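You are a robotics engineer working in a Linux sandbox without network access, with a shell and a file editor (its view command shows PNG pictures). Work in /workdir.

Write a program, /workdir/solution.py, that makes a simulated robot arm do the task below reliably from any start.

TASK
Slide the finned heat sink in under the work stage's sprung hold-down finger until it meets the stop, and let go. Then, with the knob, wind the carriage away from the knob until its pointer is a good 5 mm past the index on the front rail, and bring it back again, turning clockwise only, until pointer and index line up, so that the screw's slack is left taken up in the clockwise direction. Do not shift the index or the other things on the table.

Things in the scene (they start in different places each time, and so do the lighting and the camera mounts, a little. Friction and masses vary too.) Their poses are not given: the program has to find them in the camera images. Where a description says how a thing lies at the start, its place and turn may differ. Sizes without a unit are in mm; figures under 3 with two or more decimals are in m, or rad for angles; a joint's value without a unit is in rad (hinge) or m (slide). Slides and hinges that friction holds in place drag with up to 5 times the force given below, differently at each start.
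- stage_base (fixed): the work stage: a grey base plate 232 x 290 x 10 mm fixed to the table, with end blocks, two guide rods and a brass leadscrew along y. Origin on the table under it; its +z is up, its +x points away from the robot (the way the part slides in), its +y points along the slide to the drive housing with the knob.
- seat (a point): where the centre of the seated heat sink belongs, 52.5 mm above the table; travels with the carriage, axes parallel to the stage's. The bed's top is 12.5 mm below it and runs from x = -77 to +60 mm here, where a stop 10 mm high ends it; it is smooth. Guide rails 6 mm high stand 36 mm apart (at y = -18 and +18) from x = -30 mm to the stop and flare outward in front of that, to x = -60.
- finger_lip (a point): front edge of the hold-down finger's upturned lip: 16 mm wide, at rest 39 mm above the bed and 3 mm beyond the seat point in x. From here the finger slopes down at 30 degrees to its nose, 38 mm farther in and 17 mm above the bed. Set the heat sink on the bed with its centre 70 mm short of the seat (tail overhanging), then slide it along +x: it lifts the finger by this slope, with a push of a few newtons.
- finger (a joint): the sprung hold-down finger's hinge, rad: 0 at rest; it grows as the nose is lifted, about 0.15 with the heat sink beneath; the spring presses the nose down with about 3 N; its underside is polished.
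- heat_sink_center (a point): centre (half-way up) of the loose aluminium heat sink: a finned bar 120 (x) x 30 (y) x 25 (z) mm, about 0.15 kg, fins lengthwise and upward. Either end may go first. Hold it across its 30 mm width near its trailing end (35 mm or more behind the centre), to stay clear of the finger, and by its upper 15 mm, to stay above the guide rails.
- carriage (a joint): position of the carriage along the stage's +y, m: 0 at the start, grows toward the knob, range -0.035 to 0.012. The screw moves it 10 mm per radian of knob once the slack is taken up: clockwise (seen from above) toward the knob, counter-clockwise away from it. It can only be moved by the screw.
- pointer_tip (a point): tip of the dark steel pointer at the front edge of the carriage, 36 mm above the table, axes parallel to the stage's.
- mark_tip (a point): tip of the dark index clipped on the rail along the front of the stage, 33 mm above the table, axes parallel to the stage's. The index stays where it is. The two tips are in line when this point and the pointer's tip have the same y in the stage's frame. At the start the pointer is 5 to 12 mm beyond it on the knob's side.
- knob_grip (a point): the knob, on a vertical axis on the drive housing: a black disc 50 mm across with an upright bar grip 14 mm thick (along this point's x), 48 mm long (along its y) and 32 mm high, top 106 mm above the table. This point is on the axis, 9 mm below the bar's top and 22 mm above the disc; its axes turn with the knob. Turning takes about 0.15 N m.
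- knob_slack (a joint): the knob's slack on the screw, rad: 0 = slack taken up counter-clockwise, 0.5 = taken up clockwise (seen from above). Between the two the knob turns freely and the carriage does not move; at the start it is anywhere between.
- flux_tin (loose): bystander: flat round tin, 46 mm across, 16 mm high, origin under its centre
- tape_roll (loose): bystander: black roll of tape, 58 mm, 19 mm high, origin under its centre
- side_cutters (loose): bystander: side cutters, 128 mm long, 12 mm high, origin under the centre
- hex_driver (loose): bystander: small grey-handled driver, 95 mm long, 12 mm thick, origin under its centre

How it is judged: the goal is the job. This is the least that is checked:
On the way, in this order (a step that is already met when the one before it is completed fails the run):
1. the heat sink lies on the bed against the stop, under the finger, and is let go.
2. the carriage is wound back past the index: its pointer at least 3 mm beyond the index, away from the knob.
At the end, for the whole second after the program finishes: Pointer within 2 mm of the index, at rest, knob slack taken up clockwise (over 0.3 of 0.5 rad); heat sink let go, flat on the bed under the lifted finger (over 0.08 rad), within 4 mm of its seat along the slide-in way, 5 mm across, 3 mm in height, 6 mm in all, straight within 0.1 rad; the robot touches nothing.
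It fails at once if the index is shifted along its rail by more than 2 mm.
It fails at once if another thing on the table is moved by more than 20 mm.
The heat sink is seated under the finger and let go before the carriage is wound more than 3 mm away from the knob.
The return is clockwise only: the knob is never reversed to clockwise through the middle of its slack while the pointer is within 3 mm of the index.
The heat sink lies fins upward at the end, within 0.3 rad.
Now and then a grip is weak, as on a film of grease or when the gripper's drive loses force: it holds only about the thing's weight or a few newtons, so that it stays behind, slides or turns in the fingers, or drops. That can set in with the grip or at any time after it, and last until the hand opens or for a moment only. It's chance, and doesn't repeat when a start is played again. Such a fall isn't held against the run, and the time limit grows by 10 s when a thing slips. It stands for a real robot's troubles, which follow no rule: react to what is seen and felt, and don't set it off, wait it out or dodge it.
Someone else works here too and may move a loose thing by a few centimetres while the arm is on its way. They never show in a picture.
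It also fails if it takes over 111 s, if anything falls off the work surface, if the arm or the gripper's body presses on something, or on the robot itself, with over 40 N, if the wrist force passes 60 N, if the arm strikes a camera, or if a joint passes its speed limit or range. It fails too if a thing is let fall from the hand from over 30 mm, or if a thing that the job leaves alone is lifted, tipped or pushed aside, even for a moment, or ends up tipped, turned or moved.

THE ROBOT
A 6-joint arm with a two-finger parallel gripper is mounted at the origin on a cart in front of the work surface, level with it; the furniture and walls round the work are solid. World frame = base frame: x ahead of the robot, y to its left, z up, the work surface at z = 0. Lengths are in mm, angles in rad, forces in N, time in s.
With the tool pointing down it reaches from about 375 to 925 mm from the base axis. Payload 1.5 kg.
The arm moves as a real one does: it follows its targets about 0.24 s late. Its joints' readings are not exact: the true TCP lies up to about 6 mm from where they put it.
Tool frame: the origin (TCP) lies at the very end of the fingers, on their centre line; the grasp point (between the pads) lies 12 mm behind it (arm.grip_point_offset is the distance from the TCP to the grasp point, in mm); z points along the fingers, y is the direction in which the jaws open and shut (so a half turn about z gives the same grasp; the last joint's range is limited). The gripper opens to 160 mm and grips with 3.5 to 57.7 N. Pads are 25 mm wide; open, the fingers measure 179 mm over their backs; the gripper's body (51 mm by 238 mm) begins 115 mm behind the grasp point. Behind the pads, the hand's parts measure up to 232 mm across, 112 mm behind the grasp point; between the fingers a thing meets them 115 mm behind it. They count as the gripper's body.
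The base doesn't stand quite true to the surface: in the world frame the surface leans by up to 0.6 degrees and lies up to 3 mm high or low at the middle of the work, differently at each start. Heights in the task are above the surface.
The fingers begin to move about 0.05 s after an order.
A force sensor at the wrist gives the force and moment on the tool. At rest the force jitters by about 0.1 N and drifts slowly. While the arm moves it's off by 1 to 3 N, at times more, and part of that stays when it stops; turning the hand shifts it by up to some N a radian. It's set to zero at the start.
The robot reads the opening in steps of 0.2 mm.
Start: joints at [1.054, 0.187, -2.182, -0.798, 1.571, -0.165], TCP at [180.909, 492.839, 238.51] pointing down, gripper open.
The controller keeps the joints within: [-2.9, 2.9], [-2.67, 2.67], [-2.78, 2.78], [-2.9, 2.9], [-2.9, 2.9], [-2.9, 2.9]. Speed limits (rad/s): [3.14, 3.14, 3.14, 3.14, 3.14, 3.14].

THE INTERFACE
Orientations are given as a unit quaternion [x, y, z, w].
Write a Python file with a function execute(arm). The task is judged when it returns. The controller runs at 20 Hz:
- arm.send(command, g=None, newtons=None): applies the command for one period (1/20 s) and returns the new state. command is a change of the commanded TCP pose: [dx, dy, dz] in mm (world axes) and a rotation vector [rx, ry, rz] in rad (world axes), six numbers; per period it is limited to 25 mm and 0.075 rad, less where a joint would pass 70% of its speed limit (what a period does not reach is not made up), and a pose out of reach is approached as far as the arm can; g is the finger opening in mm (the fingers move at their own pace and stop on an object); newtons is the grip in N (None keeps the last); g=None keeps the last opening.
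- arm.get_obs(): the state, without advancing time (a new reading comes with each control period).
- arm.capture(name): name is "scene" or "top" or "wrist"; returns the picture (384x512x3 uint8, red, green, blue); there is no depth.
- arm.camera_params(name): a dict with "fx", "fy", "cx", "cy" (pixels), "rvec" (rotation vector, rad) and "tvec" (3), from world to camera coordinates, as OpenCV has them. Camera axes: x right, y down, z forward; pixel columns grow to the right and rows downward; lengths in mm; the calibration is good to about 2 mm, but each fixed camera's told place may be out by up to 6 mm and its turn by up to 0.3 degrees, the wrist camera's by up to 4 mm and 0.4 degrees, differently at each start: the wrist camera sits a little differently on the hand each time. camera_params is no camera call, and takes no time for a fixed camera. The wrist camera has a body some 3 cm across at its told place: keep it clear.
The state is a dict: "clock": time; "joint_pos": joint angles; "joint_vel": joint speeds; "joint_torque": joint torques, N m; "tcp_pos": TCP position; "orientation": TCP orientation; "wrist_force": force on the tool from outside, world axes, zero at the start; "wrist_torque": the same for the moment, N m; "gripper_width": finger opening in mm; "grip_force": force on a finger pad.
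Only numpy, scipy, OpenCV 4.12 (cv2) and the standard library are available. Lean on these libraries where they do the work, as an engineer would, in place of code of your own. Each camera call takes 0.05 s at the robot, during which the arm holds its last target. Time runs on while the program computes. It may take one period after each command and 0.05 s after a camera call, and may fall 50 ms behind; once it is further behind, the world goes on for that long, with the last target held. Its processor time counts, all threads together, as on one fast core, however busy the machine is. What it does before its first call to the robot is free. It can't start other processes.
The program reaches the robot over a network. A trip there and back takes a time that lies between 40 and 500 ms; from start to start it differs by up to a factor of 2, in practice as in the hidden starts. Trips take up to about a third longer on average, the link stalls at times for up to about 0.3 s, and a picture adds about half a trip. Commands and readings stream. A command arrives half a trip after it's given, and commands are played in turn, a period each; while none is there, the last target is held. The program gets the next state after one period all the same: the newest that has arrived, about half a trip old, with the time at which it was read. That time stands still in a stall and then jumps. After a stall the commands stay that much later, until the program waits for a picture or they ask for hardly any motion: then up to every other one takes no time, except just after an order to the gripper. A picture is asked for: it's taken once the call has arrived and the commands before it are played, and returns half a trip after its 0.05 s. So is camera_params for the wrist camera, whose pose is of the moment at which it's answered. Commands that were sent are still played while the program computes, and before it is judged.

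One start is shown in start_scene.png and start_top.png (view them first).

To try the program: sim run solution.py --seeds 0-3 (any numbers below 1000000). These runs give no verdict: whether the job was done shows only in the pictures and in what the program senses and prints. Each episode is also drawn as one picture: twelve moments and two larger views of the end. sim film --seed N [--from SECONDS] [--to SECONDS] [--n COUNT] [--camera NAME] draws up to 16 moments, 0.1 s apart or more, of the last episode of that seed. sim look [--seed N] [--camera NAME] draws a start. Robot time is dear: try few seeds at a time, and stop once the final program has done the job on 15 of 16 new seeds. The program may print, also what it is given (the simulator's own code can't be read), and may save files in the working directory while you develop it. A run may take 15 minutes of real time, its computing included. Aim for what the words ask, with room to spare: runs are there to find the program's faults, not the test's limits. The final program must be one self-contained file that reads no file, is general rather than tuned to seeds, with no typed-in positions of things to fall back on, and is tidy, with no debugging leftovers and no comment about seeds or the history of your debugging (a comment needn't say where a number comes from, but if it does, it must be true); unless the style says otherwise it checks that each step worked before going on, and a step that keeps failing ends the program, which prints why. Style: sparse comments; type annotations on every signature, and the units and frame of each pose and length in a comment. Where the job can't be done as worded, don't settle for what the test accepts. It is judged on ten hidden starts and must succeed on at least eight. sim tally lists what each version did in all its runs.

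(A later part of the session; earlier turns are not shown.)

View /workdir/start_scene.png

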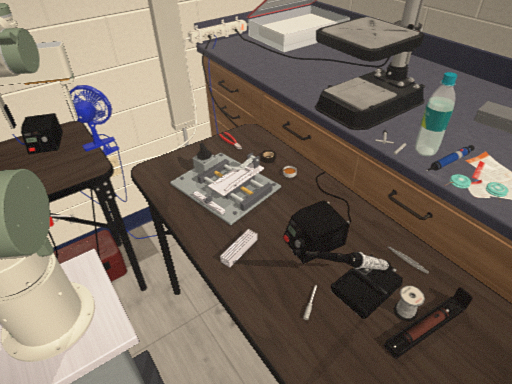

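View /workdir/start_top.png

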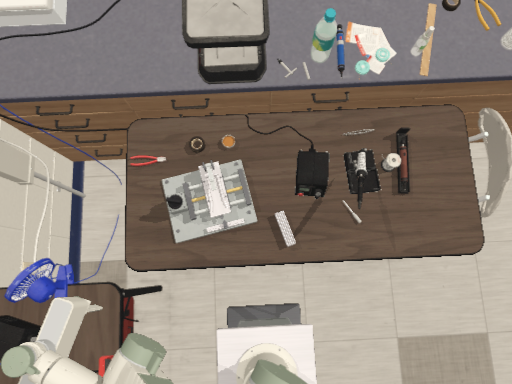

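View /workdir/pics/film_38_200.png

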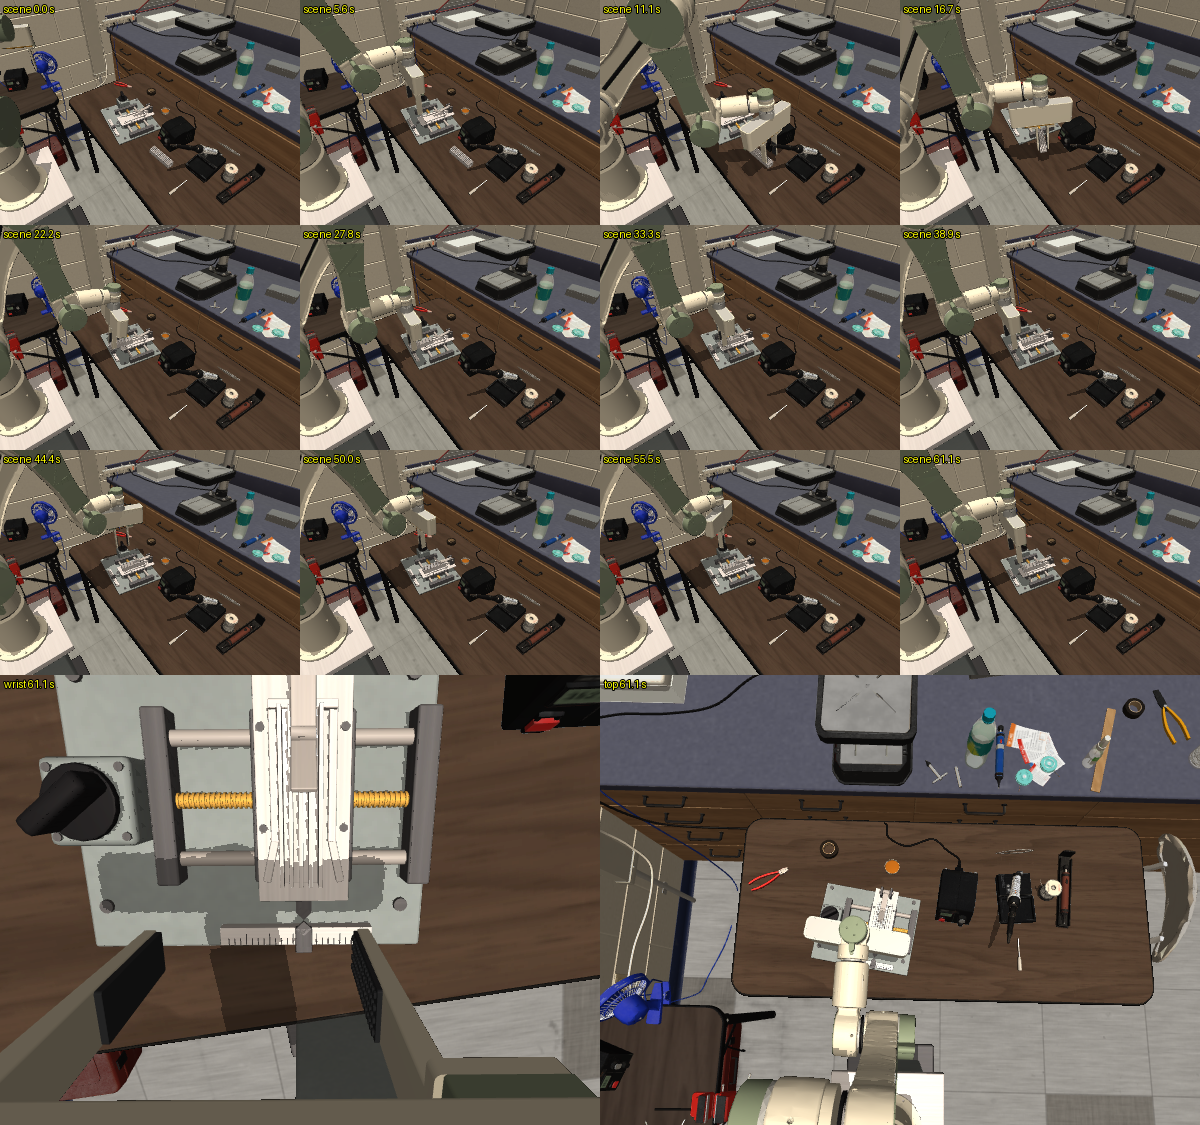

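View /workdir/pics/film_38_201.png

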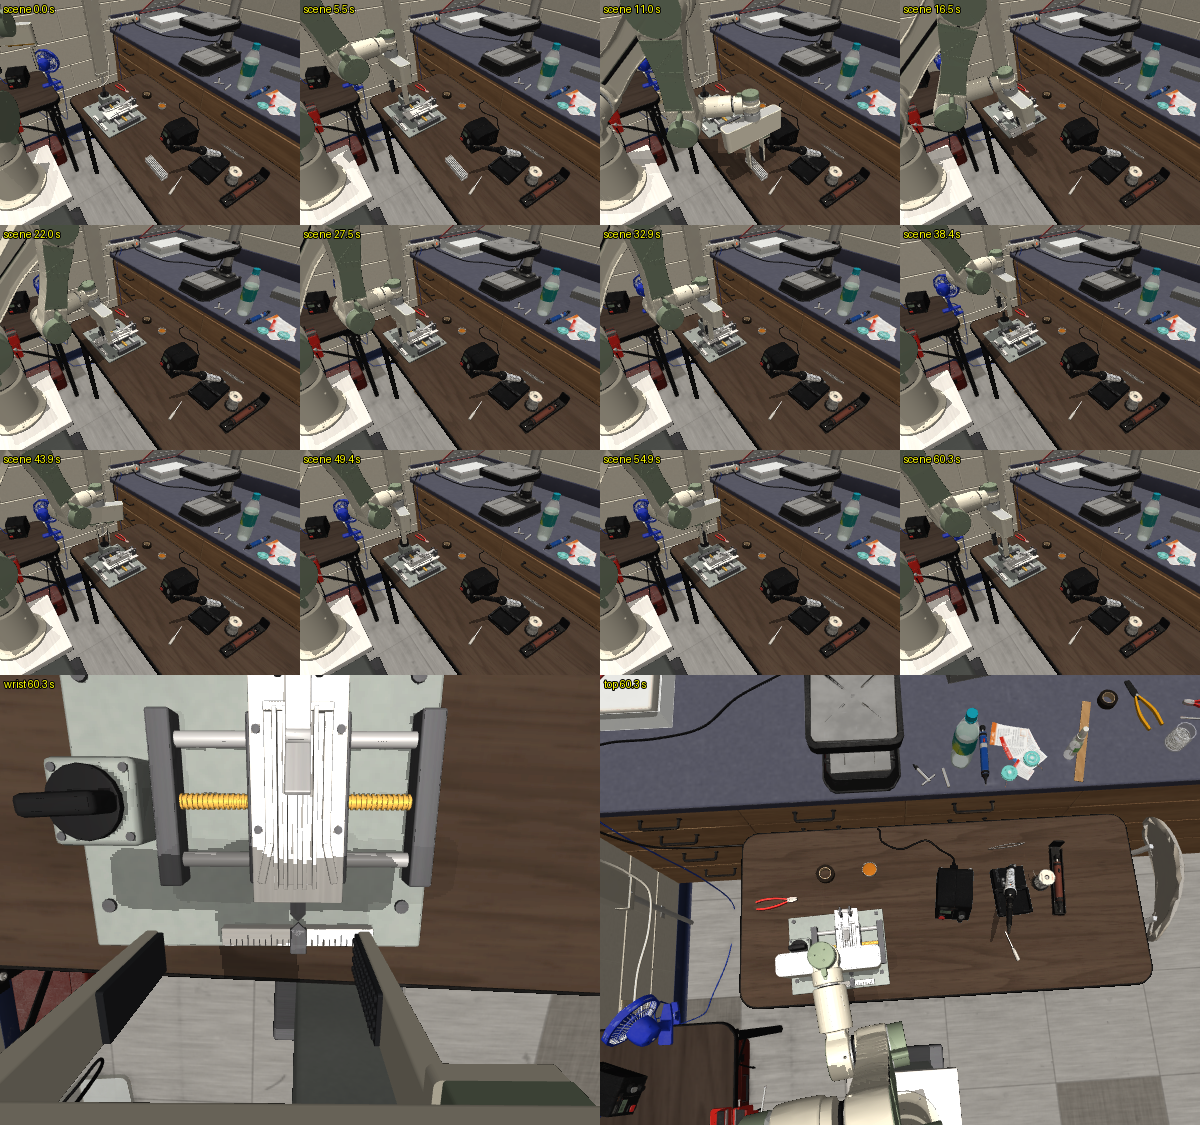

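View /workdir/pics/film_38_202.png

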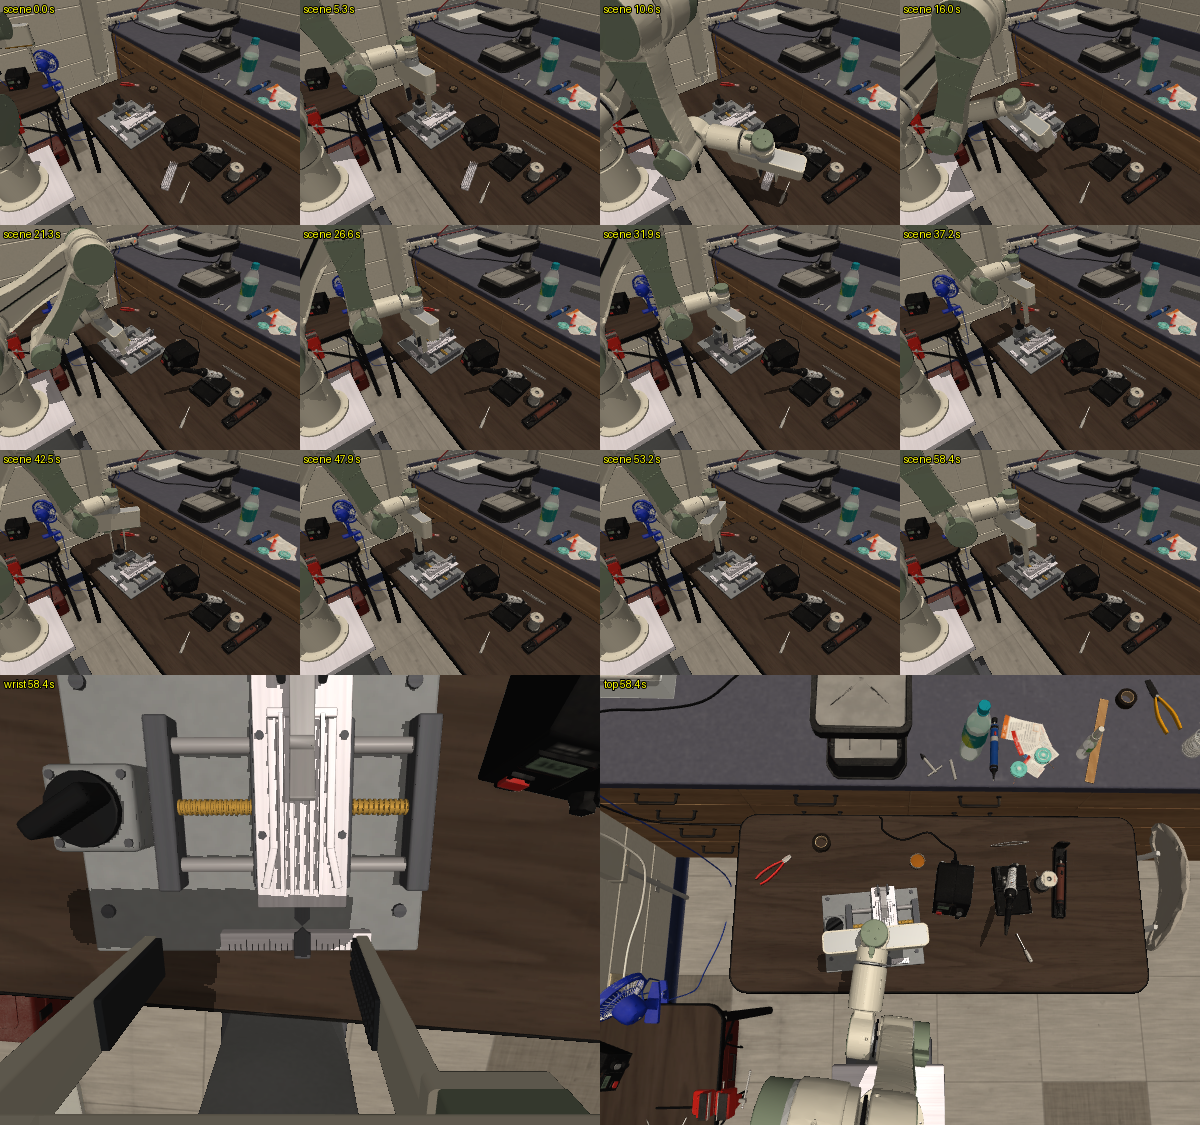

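```bash
cd /workdir && sim run solution.py --seeds 203-207
```

```text
seed 203: ran (66.65 s, 0.82 s of it while the program computed)
  peaks (forces smoothed over 0.04 s; joint_speed as a share of its limit): {'wrist_N': 27.98, 'joint_speed': 0.47}; upsets: ['heat_sink was moved 23 mm at 7.6 s']
  printed:
    Done: heat sink seated, pointer +0.0 mm from the index
seed 204: ran (55.16 s, 0.72 s of it while the program computed)
  peaks (forces smoothed over 0.04 s; joint_speed as a share of its limit): {'wrist_N': 26.32, 'joint_speed': 0.49}
  printed:
    Done: heat sink seated, pointer +0.3 mm from the index
seed 205: ran (59.86 s, 0.74 s of it while the program computed)
  peaks (forces smoothed over 0.04 s; joint_speed as a share of its limit): {'wrist_N': 28.62, 'joint_speed': 0.43}; upsets: ['heat_sink was moved 21 mm at 6.7 s']
  printed:
    Done: heat sink seated, pointer -0.1 mm from the index
seed 206: ran (68.51 s, 0.78 s of it while the program computed)
  peaks (forces smoothed over 0.04 s; joint_speed as a share of its limit): {'wrist_N': 23.04, 'joint_speed': 0.44}; upsets: ['heat_sink was moved 22 mm at 7.7 s']
  printed:
    Done: heat sink seated, pointer -0.0 mm from the index
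seed 207: ran (61.91 s, 0.91 s of it while the program computed)
  peaks (forces smoothed over 0.04 s; joint_speed as a share of its limit): {'wrist_N': 29.58, 'joint_speed': 0.58}; upsets: ['heat_sink was moved 16 mm at 6.3 s']
  printed:
    Done: heat sink seated, pointer +0.1 mm from the index
seed 203 drawn, picture: /workdir/pics/film_43_203.png
seed 204 drawn, picture: /workdir/pics/film_43_204.png
seed 205 drawn, picture: /workdir/pics/film_43_205.png
seed 206 drawn, picture: /workdir/pics/film_43_206.png
seed 207 drawn, picture: /workdir/pics/film_43_207.png
5 run
```

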